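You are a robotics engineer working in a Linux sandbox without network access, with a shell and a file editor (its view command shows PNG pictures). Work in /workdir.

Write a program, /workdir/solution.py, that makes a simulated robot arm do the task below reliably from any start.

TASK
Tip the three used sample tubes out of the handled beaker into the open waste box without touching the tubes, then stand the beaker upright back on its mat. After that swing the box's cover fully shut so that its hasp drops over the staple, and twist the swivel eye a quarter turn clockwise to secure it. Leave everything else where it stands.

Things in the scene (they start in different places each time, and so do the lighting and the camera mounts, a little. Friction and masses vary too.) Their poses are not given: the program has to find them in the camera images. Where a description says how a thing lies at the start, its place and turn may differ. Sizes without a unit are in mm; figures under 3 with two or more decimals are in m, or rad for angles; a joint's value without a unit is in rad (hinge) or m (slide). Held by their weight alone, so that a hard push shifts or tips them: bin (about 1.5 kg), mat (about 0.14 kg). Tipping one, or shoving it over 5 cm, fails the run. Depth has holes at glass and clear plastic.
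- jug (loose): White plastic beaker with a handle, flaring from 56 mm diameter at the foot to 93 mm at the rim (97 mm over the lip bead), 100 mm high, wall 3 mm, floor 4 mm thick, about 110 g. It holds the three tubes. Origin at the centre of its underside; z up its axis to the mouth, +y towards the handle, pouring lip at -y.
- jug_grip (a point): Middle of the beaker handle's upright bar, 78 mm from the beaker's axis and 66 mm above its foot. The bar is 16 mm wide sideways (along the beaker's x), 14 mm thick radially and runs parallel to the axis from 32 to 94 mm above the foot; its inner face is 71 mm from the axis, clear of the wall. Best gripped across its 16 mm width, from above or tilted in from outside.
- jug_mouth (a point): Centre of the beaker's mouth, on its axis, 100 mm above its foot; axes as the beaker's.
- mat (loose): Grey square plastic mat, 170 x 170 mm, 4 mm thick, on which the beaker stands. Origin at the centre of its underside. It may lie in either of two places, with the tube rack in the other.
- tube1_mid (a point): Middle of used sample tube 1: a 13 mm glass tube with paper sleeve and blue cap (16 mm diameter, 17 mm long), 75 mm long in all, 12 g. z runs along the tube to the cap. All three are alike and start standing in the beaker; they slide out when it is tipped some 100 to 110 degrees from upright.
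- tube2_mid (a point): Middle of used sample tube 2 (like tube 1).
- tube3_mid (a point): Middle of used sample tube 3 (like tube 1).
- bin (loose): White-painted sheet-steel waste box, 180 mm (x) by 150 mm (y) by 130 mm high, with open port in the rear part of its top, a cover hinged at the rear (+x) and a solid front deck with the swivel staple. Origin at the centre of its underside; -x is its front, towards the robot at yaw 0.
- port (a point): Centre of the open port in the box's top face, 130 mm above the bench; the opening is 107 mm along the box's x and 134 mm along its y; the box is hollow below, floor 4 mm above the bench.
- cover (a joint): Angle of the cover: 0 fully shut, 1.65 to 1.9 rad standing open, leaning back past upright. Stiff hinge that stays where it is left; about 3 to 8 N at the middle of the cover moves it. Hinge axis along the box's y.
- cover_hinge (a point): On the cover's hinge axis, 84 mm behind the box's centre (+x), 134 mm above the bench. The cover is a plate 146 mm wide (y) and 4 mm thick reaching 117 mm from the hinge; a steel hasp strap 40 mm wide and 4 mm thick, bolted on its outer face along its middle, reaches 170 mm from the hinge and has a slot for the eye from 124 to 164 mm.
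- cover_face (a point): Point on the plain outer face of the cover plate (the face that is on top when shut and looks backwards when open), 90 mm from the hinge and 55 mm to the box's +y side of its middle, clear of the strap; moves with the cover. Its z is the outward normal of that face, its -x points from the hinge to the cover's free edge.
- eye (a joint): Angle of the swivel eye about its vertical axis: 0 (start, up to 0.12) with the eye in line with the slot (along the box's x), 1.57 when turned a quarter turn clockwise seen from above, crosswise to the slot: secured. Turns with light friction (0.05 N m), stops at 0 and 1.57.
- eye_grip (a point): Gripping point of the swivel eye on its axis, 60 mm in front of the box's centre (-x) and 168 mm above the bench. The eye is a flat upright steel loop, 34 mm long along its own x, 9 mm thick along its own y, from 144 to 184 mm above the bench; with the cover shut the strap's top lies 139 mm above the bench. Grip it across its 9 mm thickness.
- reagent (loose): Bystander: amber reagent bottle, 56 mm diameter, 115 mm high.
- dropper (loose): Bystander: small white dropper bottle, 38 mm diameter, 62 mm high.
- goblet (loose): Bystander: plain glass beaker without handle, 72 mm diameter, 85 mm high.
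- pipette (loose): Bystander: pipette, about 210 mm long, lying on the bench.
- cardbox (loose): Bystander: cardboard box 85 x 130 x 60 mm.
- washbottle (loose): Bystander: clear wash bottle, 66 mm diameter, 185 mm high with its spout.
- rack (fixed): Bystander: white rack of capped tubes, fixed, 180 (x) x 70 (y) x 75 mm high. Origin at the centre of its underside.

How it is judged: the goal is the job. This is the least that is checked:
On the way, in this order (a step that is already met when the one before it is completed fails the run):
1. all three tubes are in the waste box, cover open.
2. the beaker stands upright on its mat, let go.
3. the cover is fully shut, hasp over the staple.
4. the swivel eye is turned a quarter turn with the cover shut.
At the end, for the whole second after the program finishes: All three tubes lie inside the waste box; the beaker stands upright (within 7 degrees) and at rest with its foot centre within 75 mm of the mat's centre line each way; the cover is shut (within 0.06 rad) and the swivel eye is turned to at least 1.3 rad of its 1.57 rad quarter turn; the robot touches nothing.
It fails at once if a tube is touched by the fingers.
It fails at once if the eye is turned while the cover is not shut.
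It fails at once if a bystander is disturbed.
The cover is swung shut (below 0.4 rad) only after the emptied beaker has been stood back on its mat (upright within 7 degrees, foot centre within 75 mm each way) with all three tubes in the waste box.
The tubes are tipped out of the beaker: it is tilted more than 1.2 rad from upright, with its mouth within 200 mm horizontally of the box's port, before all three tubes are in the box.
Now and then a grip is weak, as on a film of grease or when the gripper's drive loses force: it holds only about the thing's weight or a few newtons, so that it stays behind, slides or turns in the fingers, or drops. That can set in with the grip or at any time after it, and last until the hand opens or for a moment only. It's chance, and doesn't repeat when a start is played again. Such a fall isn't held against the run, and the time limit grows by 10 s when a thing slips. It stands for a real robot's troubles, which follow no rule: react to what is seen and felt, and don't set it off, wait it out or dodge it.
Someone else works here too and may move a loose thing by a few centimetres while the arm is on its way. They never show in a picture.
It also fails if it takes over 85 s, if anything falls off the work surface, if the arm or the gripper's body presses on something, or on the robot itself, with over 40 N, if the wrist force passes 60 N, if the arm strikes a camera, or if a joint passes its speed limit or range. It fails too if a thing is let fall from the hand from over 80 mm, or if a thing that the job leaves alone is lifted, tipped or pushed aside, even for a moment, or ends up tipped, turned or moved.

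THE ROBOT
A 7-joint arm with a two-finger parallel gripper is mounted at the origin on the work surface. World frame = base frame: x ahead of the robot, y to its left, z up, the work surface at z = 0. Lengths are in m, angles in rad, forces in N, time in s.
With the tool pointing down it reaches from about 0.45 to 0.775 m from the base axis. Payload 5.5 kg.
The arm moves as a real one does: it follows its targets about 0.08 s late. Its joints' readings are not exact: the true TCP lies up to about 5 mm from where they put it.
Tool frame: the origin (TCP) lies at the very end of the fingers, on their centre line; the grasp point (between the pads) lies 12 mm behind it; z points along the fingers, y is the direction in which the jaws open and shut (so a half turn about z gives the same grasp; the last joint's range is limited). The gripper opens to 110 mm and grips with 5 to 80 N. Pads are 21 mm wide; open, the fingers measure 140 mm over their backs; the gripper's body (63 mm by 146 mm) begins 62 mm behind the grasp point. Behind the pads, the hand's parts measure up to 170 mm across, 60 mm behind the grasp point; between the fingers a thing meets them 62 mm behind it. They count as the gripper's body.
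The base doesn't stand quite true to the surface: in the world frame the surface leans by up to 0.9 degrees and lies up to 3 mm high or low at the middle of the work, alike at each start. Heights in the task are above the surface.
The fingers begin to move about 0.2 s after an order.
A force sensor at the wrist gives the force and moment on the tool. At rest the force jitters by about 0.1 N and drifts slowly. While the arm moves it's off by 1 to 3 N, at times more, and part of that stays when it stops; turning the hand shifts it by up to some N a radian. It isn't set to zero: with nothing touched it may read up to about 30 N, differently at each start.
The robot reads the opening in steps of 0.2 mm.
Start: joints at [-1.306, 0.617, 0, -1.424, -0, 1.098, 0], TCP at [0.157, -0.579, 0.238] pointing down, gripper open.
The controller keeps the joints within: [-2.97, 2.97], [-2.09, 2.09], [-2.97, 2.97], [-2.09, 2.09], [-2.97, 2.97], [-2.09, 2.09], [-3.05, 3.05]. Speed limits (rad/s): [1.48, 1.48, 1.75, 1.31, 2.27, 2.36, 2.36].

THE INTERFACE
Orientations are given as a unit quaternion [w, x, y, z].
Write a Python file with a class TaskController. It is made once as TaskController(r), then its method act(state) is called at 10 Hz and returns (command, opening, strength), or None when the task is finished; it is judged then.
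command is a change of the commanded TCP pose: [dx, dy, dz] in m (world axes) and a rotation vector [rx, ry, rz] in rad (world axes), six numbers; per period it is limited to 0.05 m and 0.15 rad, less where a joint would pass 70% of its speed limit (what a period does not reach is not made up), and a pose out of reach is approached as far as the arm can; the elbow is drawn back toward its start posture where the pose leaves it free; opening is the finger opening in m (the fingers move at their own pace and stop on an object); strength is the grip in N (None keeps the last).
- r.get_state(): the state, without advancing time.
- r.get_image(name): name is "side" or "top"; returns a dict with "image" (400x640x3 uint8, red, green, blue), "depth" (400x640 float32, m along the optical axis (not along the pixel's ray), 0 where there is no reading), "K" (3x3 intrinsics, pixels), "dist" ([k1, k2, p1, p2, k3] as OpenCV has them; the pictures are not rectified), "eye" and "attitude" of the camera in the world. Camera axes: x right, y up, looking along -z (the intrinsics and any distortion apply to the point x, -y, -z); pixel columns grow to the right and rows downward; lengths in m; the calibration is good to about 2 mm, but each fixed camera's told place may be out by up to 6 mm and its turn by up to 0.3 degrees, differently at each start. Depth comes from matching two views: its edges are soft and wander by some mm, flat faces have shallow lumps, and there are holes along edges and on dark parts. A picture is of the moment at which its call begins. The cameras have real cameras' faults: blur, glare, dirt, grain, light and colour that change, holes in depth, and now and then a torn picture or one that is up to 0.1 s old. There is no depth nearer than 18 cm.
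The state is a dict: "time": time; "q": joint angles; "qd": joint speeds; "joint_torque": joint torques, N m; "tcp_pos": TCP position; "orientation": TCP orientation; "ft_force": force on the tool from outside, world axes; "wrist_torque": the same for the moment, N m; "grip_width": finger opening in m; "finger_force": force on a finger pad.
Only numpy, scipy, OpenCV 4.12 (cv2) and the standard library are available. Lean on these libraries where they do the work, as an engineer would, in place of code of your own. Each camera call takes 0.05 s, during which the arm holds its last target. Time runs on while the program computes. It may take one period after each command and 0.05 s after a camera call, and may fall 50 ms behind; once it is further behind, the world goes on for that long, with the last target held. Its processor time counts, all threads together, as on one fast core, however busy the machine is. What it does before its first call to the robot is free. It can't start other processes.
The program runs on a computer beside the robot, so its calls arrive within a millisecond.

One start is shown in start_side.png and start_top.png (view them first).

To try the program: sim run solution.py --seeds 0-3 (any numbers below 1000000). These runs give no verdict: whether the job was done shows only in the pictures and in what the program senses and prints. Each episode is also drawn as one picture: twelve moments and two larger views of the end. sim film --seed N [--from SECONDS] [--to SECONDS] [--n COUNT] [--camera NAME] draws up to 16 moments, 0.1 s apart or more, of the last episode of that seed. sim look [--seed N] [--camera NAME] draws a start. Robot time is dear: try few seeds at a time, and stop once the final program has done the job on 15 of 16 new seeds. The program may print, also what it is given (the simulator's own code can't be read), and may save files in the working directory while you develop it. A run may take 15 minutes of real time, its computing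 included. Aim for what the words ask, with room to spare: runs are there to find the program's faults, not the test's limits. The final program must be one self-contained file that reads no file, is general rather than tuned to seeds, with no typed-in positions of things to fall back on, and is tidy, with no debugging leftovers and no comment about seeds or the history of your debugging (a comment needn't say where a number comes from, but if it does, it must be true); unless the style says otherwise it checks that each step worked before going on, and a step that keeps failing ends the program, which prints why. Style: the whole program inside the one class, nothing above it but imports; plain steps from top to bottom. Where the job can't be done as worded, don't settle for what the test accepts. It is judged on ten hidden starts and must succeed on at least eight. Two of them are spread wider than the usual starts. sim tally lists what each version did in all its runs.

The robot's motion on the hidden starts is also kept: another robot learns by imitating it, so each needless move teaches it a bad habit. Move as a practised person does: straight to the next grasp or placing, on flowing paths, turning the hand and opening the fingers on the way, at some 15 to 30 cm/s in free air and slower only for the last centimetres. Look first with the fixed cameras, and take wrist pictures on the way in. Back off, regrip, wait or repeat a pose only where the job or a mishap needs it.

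View /workdir/start_side.png

View /workdir/start_top.png

```bash
cd /workdir; ls -la; sim --help; sim run --help; sim look --help; sim film --help; nproc; python3 -c "import matplotlib; print(matplotlib.__version__)"; python3 -V
```

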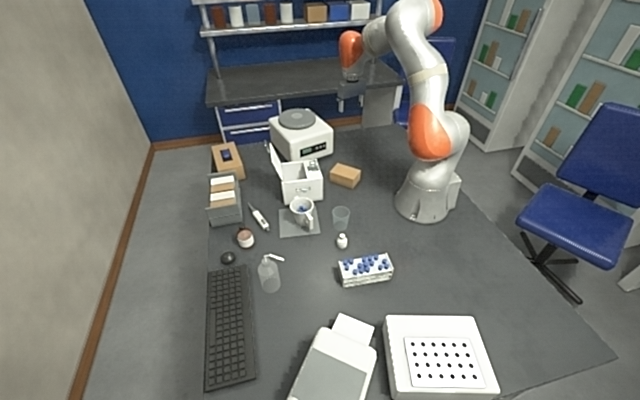

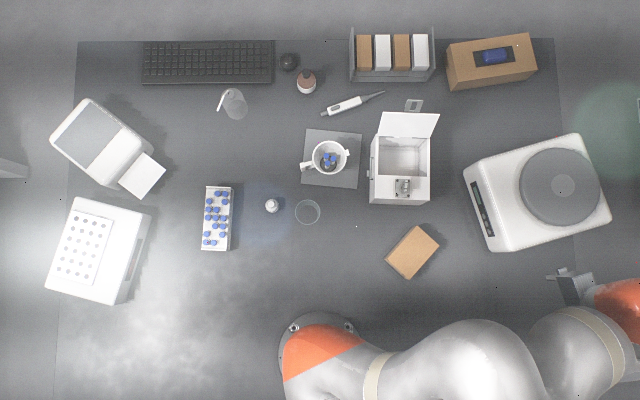

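```text
total 716
drwxr-xr-x  3 agent agent   4096 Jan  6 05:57 .
drwxr-xr-x 23 root  root    4096 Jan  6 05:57 ..
drwxr-xr-x  2 agent agent   4096 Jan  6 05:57 pics
-rw-r--r--  1 agent agent 316865 Jan  1  1970 start_side.png
-rw-r--r--  1 agent agent 398499 Jan  1  1970 start_top.png
usage: sim [-h] {run,look,film,tally} ...

positional arguments:
  {run,look,film,tally}

options:
  -h, --help            show this help message and exit
usage: sim run [-h] [--seeds SEEDS] [--film] program

positional arguments:
  program

options:
  -h, --help     show this help message and exit
  --seeds SEEDS
  --film
usage: sim look [-h] [--seed SEED] [--camera CAMERA]

options:
  -h, --help       show this help message and exit
  --seed SEED
  --camera CAMERA
usage: sim film [-h] [--seed SEED] [--from START] [--to STOP] [--n N]
                [--camera CAMERA]

options:
  -h, --help       show this help message and exit
  --seed SEED
  --from START
  --to STOP
  --n N
  --camera CAMERA
4
Python 3.13.15
Traceback (most recent call last):
  File "<string>", line 1, in <module>
    import matplotlib; print(matplotlib.__version__)
    ^^^^^^^^^^^^^^^^^
ModuleNotFoundError: No module named 'matplotlib'
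```

```bash
cd /workdir; mkdir -p data; cat > cap.py <<'E'
import numpy as np, pickle, os, time
class TaskController:
    def __init__(s, r): s.r=r
    def act(s, st):
        d={'st':st,'top':[s.r.get_image('top') for _ in range(3)],'side':[s.r.get_image('side') for _ in range(3)]}
        n='data/c_%d.pkl'%(time.time_ns())
        pickle.dump(d,open(n,'wb')); print(n, os.getcwd()); print(st)
        for c in('top','side'): print({k:v for k,v in d[c][0].items() if k not in('image','depth')})
        return None
E
time sim run cap.py --seeds 0-1; ls data pics
```

```text
seed 0: ran (1.6 s)
  peaks (forces smoothed over 0.04 s; joint_speed as a share of its limit): {'wrist_N': 0.03, 'joint_speed': 0.0}
  printed:
    data/c_1799215887698873566.pkl /workdir
    {'time': 0.0, 'q': array([-1.30600387e+00,  6.17298095e-01,  7.35971481e-06, -1.42439812e+00,
            5.30615561e-08,  1.09829151e+00,  7.25888595e-06]), 'qd': array([-0.00110638, -0.00061494, -0.00119863, -0.00040619,  0.00053602,
            0.00141806,  0.0003015 ]), 'joint_torque': array([ 2.32929522e-01, -6.01776891e+01, -2.81999782e-01,  2.45805894e+01,
           -6.20597799e-01,  3.09025852e-02,  4.17211709e-02]), 'tcp_pos': array([ 0.15703707, -0.57911543,  0.23751206]), 'orientation': array([ 6.38679515e-04,  6.07573782e-01,  7.94262838e-01, -4.85840978e-04]), 'ft_force': array([ 3.15369011,  5.85944855, -9.80169384]), 'wrist_torque': array([ 0.19460216, -0.204097  , -0.06149848]), 'finger_force': 0.0, 'grip_width': 0.110504}
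    {'K': array([[489.59,   0.  , 316.41],
           [  0.  , 489.59, 177.19],
           [  0.  ,   0.  ,   1.  ]]), 'dist': array([0., 0., 0., 0., 0.]), 'eye': array([0.26794869, 0.02117112, 1.44625647]), 'attitude': array([-0.70223975, -0.05667212,  0.06029287,  0.70711553])}
    {'K': array([[291.41111111,   0.        , 320.62222222],
           [  0.        , 291.23333333, 203.58888889],
           [  0.        ,   0.        ,   1.        ]]), 'dist': array([0., 0., 0., 0., 0.]), 'eye': array([0.7043434 , 0.84110713, 0.90016465]), 'attitude': array([0.10543884, 0.05800157, 0.40650856, 0.90568718])}
seed 1: ran (1.6 s)
  peaks (forces smoothed over 0.04 s; joint_speed as a share of its limit): {'wrist_N': 0.03, 'joint_speed': 0.0}
  printed:
    data/c_1799215887868549606.pkl /workdir
    {'time': 0.0, 'q': array([-1.30599926e+00,  6.17302321e-01,  9.27614462e-07, -1.42440271e+00,
            1.35594684e-06,  1.09830371e+00, -1.85743247e-06]), 'qd': array([-0.00091595, -0.0001313 ,  0.00128597,  0.00072041,  0.00069949,
            0.00042955,  0.0006746 ]), 'joint_torque': array([ 2.39026631e-01, -6.01323208e+01, -2.60189598e-01,  2.46345953e+01,
           -5.80184313e-01,  4.83271821e-02,  4.10108257e-02]), 'tcp_pos': array([ 0.15703499, -0.57910967,  0.23750788]), 'orientation': array([ 6.29552061e-04,  6.07570652e-01,  7.94265242e-01, -4.80476996e-04]), 'ft_force': array([ 0.81677688, -5.72996649, -2.53138412]), 'wrist_torque': array([-0.06713397, -0.01228759, -0.01276989]), 'finger_force': 0.0, 'grip_width': 0.110504}
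    {'K': array([[489.59,   0.  , 316.41],
           [  0.  , 489.59, 177.19],
           [  0.  ,   0.  ,   1.  ]]), 'dist': array([0., 0., 0., 0., 0.]), 'eye': array([0.24963735, 0.03149569, 1.4680053 ]), 'attitude': array([-0.69732139, -0.06023014,  0.06117154,  0.71159908])}
    {'K': array([[291.41111111,   0.        , 320.62222222],
           [  0.        , 291.23333333, 203.58888889],
           [  0.        ,   0.        ,   1.        ]]), 'dist': array([0., 0., 0., 0., 0.]), 'eye': array([0.70361123, 0.85582526, 0.91561361]), 'attitude': array([0.12719632, 0.04915618, 0.40464712, 0.90424857])}
2 run
data:
c_1799215887698873566.pkl
c_1799215887868549606.pkl

pics:

real	0m8.490s
user	0m0.036s
sys	0m0.012s
```

```bash
cd /workdir; sim run cap.py --seeds 2-23 | grep -c ran; i=0; for f in $(ls data/c_*); do echo $f; done | wc -l; sim tally; ls . pics
```

```text
22
24
version 1, cap.py: 24 runs, on seeds 0-23; peak wrist force 0 N, highest fall 0 mm, largest shift of a thing to be left alone 0 mm
The program as it stands hasn't run.
.:
cap.py
data
pics
start_side.png
start_top.png

pics:
```

```bash
cd /workdir; i=0; for f in $(ls data/c_*); do mv $f data/s$i.pkl; i=$((i+1)); done
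cat > v.py <<'E'
import pickle,cv2,numpy as np
D=[pickle.load(open(f'data/s{i}.pkl','rb')) for i in range(24)]
ims=[cv2.resize(d['top'][0]['image'][40:300,150:510,::-1],None,fx=1.25,fy=1.25,interpolation=cv2.INTER_CUBIC) for d in D]
for i,m in enumerate(ims): cv2.putText(m,str(i),(5,20),0,.7,(0,0,255),2)
for k in range(2): cv2.imwrite(f'm{k}.png',np.vstack([np.hstack(ims[k*12+r*4:k*12+r*4+4]) for r in range(3)]))
E
python3 v.py
```

View /workdir/m0.png

View /workdir/m1.png

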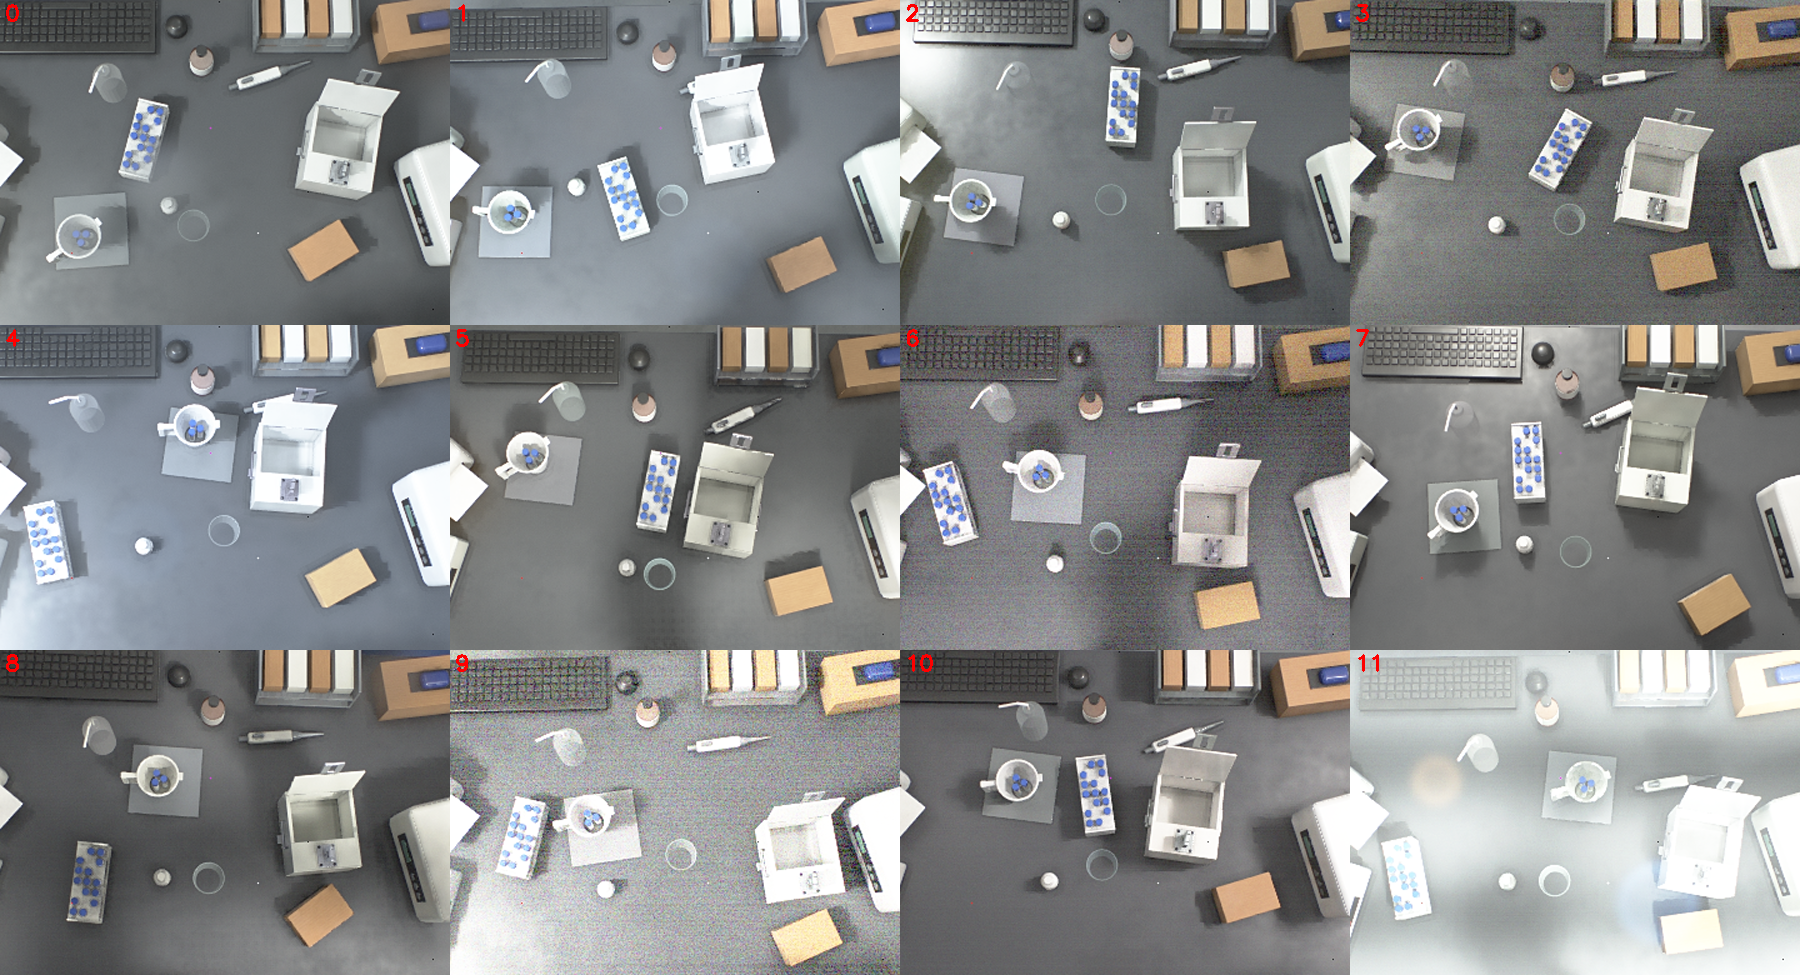

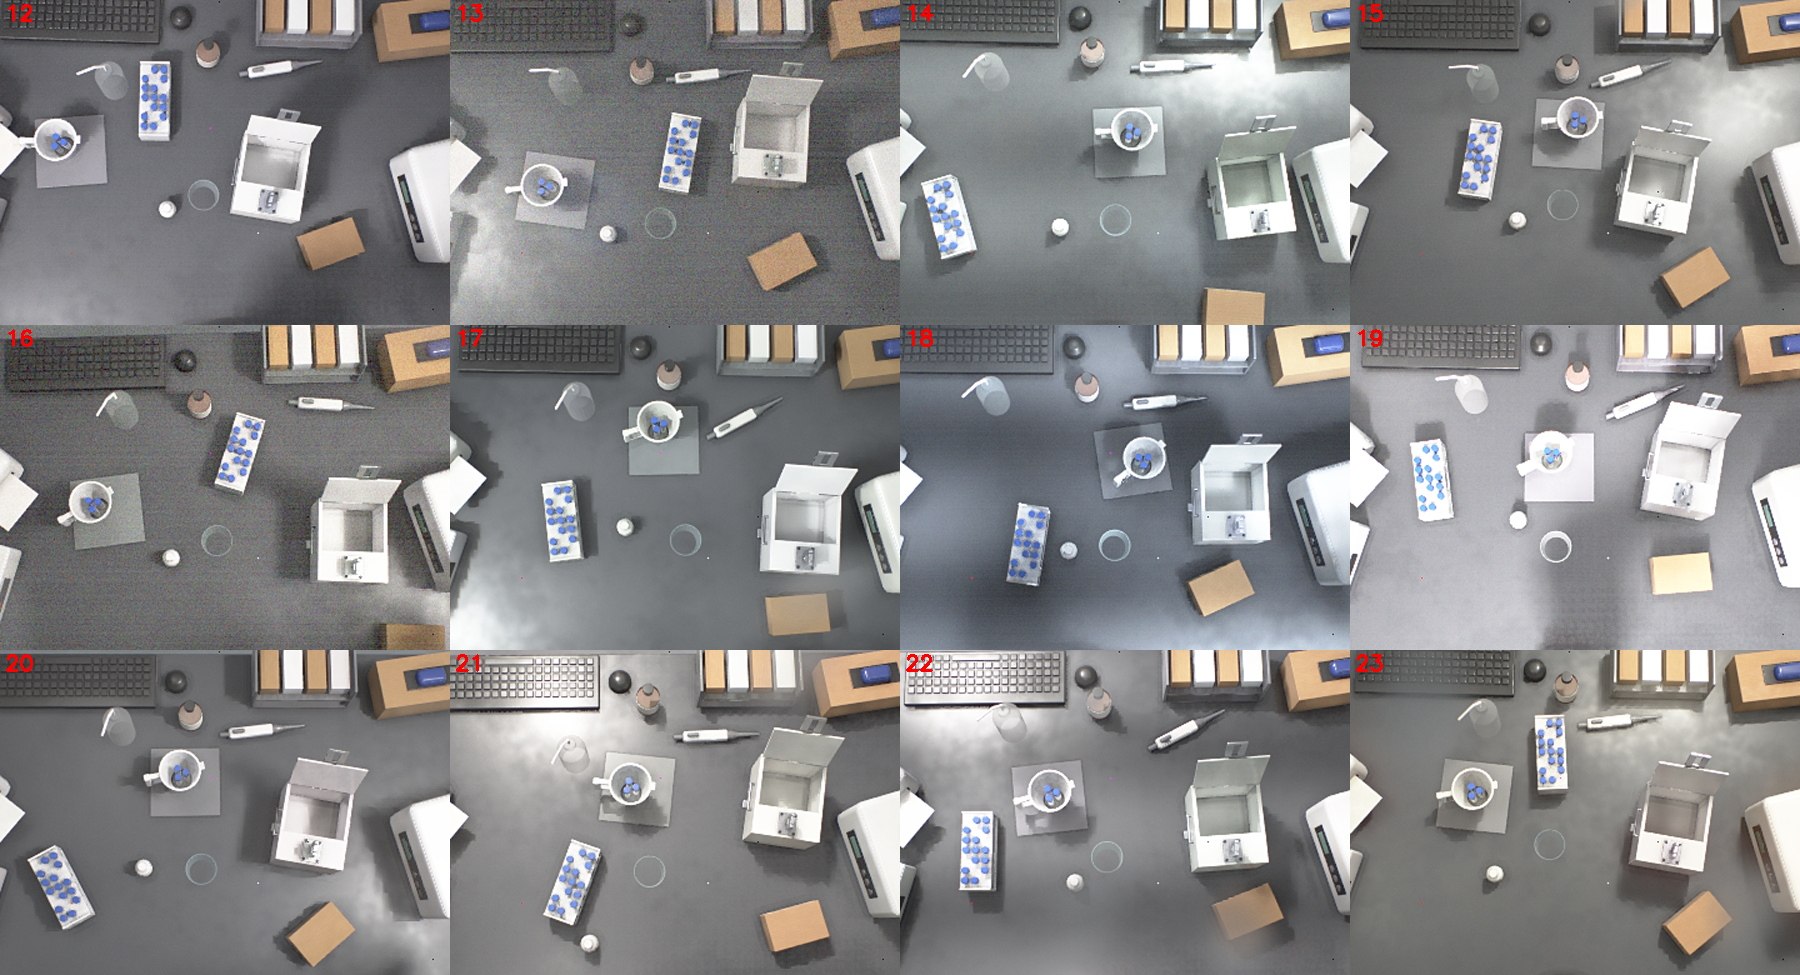

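```bash
cd /workdir; cat > u.py <<'E'
import pickle,cv2,numpy as np
from scipy.spatial.transform import Rotation as R
def load(i): return pickle.load(open(f'data/s{i}.pkl','rb'))
def rot(q): return R.from_quat(np.r_[q[1:],q[0]]).as_matrix()
def cloud(p):
    K=p['K'];v,u=np.mgrid[:400,:640];d=p['depth']
    c=np.stack([(u-K[0,2])/K[0,0]*d,-(v-K[1,2])/K[1,1]*d,-d],-1)
    return c@rot(p['attitude']).T+p['eye']
def proj(p,X):
    c=(np.asarray(X)-p['eye'])@rot(p['attitude']);K=p['K']
    return np.stack([K[0,2]+K[0,0]*c[...,0]/-c[...,2],K[1,2]-K[1,1]*c[...,1]/-c[...,2]],-1)
def hm(p,lo=-.01,hi=.2):
    z=cloud(p)[...,2];m=cv2.applyColorMap(np.uint8(np.clip((z-lo)/(hi-lo),0,1)*255),cv2.COLORMAP_TURBO);m[p['depth']==0]=0;return m
E
cat > v.py <<'E'
from u import *
rows=[]
for i in (4,9,11):
    d=load(i);r=[]
    for c,sl in(('top',np.s_[70:250,210:490]),('side',np.s_[110:290,210:390])):
        p=d[c][0]
        r+=[p['image'][...,::-1][sl],hm(p)[sl]]
    rows.append(cv2.resize(np.hstack(r),None,fx=2,fy=2,interpolation=cv2.INTER_NEAREST))
cv2.imwrite('m0.png',np.vstack(rows))
d=load(4)
f=lambda m,k:cv2.resize(m,None,fx=k,fy=k,interpolation=cv2.INTER_NEAREST)
sl=np.s_[80:200,265:425]
a=np.hstack([cv2.resize(d['top'][0]['image'][...,::-1][sl],None,fx=6,fy=6,interpolation=cv2.INTER_CUBIC),f(hm(d['top'][0])[sl],6)])
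b=np.hstack([f(hm(d['top'][1])[sl],6),f(hm(d['top'][0],-.015,.015)[sl],6)])
cv2.imwrite('m1.png',np.vstack([a,b]))
E
python3 v.py; sim look --seed 4; sim look --seed 4 --camera foo
```

View /workdir/m0.png

View /workdir/m1.png

```text
picture: /workdir/pics/look_1.png
refused: cameras: side, top
```

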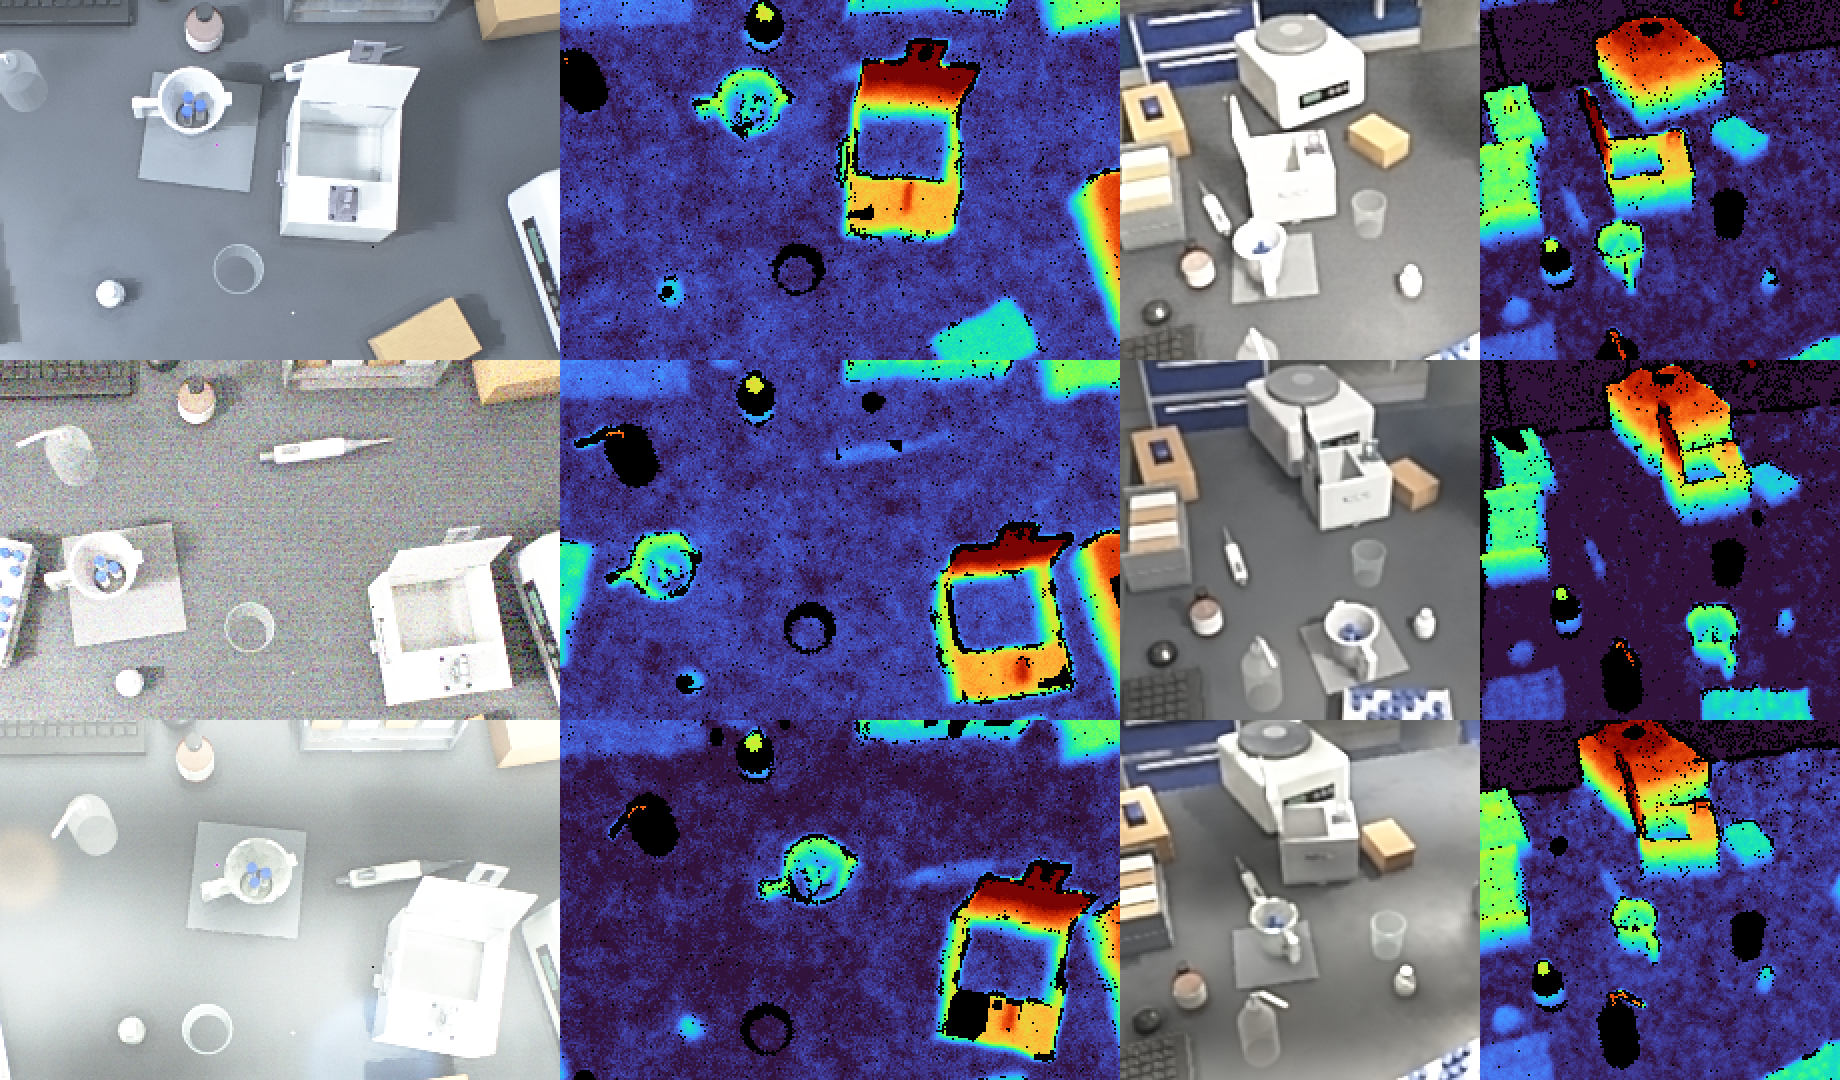

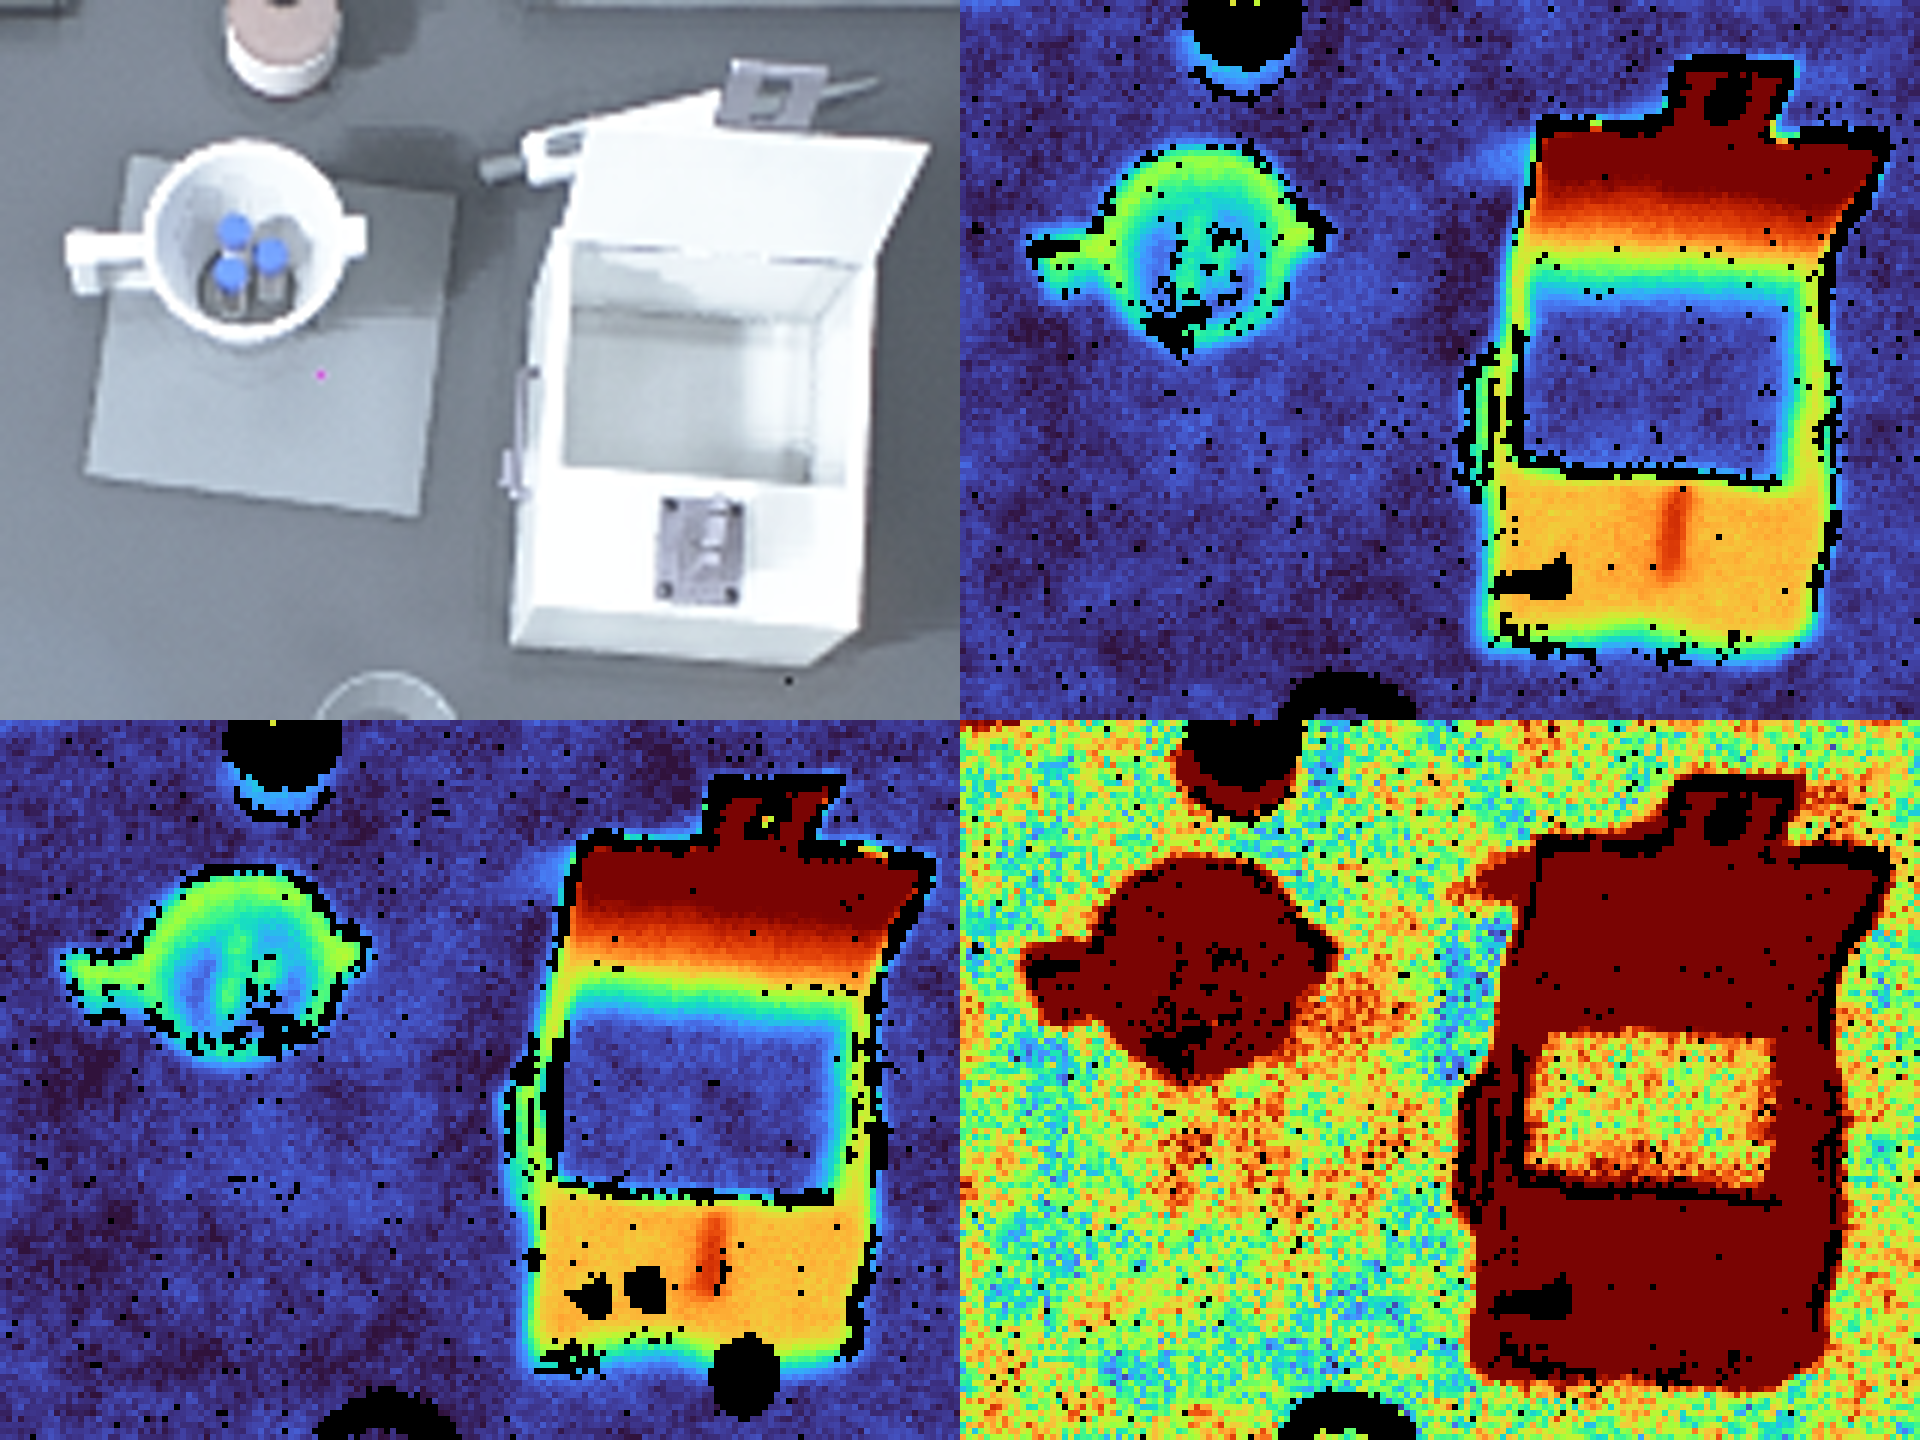

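```bash
cd /workdir; cat > v.py <<'E'
from u import *
np.set_printoptions(precision=2,suppress=True,linewidth=150)
A=[]
for i in range(24):
    d=load(i);o=[]
    for c in('top','side'):
      for k in (0,1):
        p=d[c][k];P=cloud(p)[p['depth']>0];P=P[(P[:,0]>.2)&(P[:,0]<.88)&(abs(P[:,1])<.5)&(abs(P[:,2])<.035)]
        M=np.c_[P[:,0]-.6,P[:,1],np.ones(len(P))];m=np.ones(len(P),bool)
        for t in(.015,.01,.008,.008):
            w=np.linalg.lstsq(M[m],P[m,2],rcond=None)[0];m=abs(M@w-P[:,2])<t
        o+=list(w*1000)
    A.append(o);print(i,np.array(o))
print(np.mean(A,0),np.std(A,0),sep='\n')
r=[]
for i in (0,4,7):
    d=load(i)
    r.append(np.hstack([cv2.resize(d[c][0]['image'][...,::-1][sl],None,fx=5,fy=5,interpolation=cv2.INTER_CUBIC) for c,sl in(('top',np.s_[240:340,520:640]),('side',np.s_[35:135,290:410]),('top',np.s_[290:390,260:380]))]))
cv2.imwrite('m0.png',np.vstack(r))
cv2.imwrite('m1.png',cv2.resize(hm(d['top'][0],0,.25),None,fx=2,fy=2))
E
python3 v.py
```

View /workdir/m0.png

```text
0 [ -4.08  -1.79  -3.04  -3.53  -1.59  -3.14  -8.93  -0.44  -6.7  -10.23  -1.02  -6.6 ]
1 [-5.41  1.11 -0.68 -4.11  2.01 -0.62 -6.24 -4.49  1.78 -6.02 -4.8   1.95]
2 [-4.23 -6.94  1.17 -4.72 -6.95  0.91 -2.8  -8.24  0.93 -1.54 -8.31  1.08]
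3 [-0.32 -3.87  6.02 -0.66 -3.79  6.    2.38 -0.27 -8.29  1.99 -0.48 -8.28]
4 [-1.84 -2.81  0.83 -3.03 -3.33  0.64 -1.99 -1.84 -5.01 -1.55 -2.06 -4.81]
5 [-2.26  0.54 -8.21 -3.75  0.47 -8.29 -6.23 -0.21 -4.   -5.89 -0.6  -3.85]
6 [-1.36 -5.84  2.6  -2.54 -5.11  2.5   0.28 -4.34 -2.38  0.04 -4.82 -2.35]
7 [ 1.36 -3.75 -5.26  0.88 -4.09 -5.56 -3.05 -3.91 -1.35 -2.57 -4.05 -1.28]
8 [-1.71 -5.61  1.59 -1.67 -4.67  1.85 -5.12 -5.96  0.66 -5.29 -6.05  0.81]
9 [ -0.82  -3.36   1.46  -1.23  -2.55   1.45  -6.05   0.97 -12.39  -6.12   0.62 -12.2 ]
10 [ 0.62 -0.49 -1.25  0.13 -0.54 -1.24 -3.86 -3.92  3.54 -2.93 -4.15  3.65]
11 [-4.63 -4.38 -5.48 -4.   -4.09 -5.57 -3.81 -1.53 -1.67 -4.97 -1.65 -1.71]
12 [-1.63  2.03 -4.5  -2.92  1.78 -4.82 -4.87  2.42 -7.26 -3.99  1.16 -6.76]
13 [ 2.72 -0.59  8.95  3.02 -1.07  8.86 -8.13 -3.68  0.18 -8.93 -3.72  0.  ]
14 [-3.64 -4.45 -3.33 -3.04 -4.87 -3.28 -2.46 -5.35 -3.88 -1.51 -5.45 -3.82]
15 [-5.   -1.5  -2.21 -4.52 -2.21 -2.31 -5.85 -4.48  0.38 -5.24 -3.45  0.13]
16 [-2.19 -6.89 -1.47 -1.39 -6.97 -1.36  0.25 -3.59 -0.09 -0.5  -3.01 -0.44]
17 [-5.1  -2.8  -3.42 -4.18 -1.86 -3.22 -1.69 -5.42  1.6  -0.9  -5.25  1.76]
18 [-3.89 -7.6   8.6  -3.06 -7.36  8.37 -2.11 -6.43 -6.84 -1.12 -6.49 -6.95]
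19 [ -1.13   0.05 -16.24  -1.46   0.49 -16.36  -3.3   -1.16  -4.91  -2.6   -1.06  -4.87]
20 [ 1.11 -2.91 -1.28  0.15 -2.1  -1.52 -2.82 -3.93 -5.72 -1.95 -3.27 -5.83]
21 [ 0.47  0.33  4.58  0.31  0.93  4.4  -5.08 -2.42 -6.61 -4.49 -3.11 -6.32]
22 [-0.08 -1.51  2.07  0.19 -1.63  1.51 -6.16 -0.62 -2.22 -5.46 -1.23 -1.92]
23 [-1.15 -1.25 -2.01 -2.29 -1.1  -2.17 -4.89 -3.24 -2.69 -4.95 -2.38 -2.82]
[-1.84 -2.68 -0.85 -1.98 -2.51 -0.96 -3.86 -3.   -3.04 -3.61 -3.11 -2.98]
[2.22 2.63 5.27 1.97 2.63 5.27 2.61 2.49 3.78 2.81 2.3  3.74]
```

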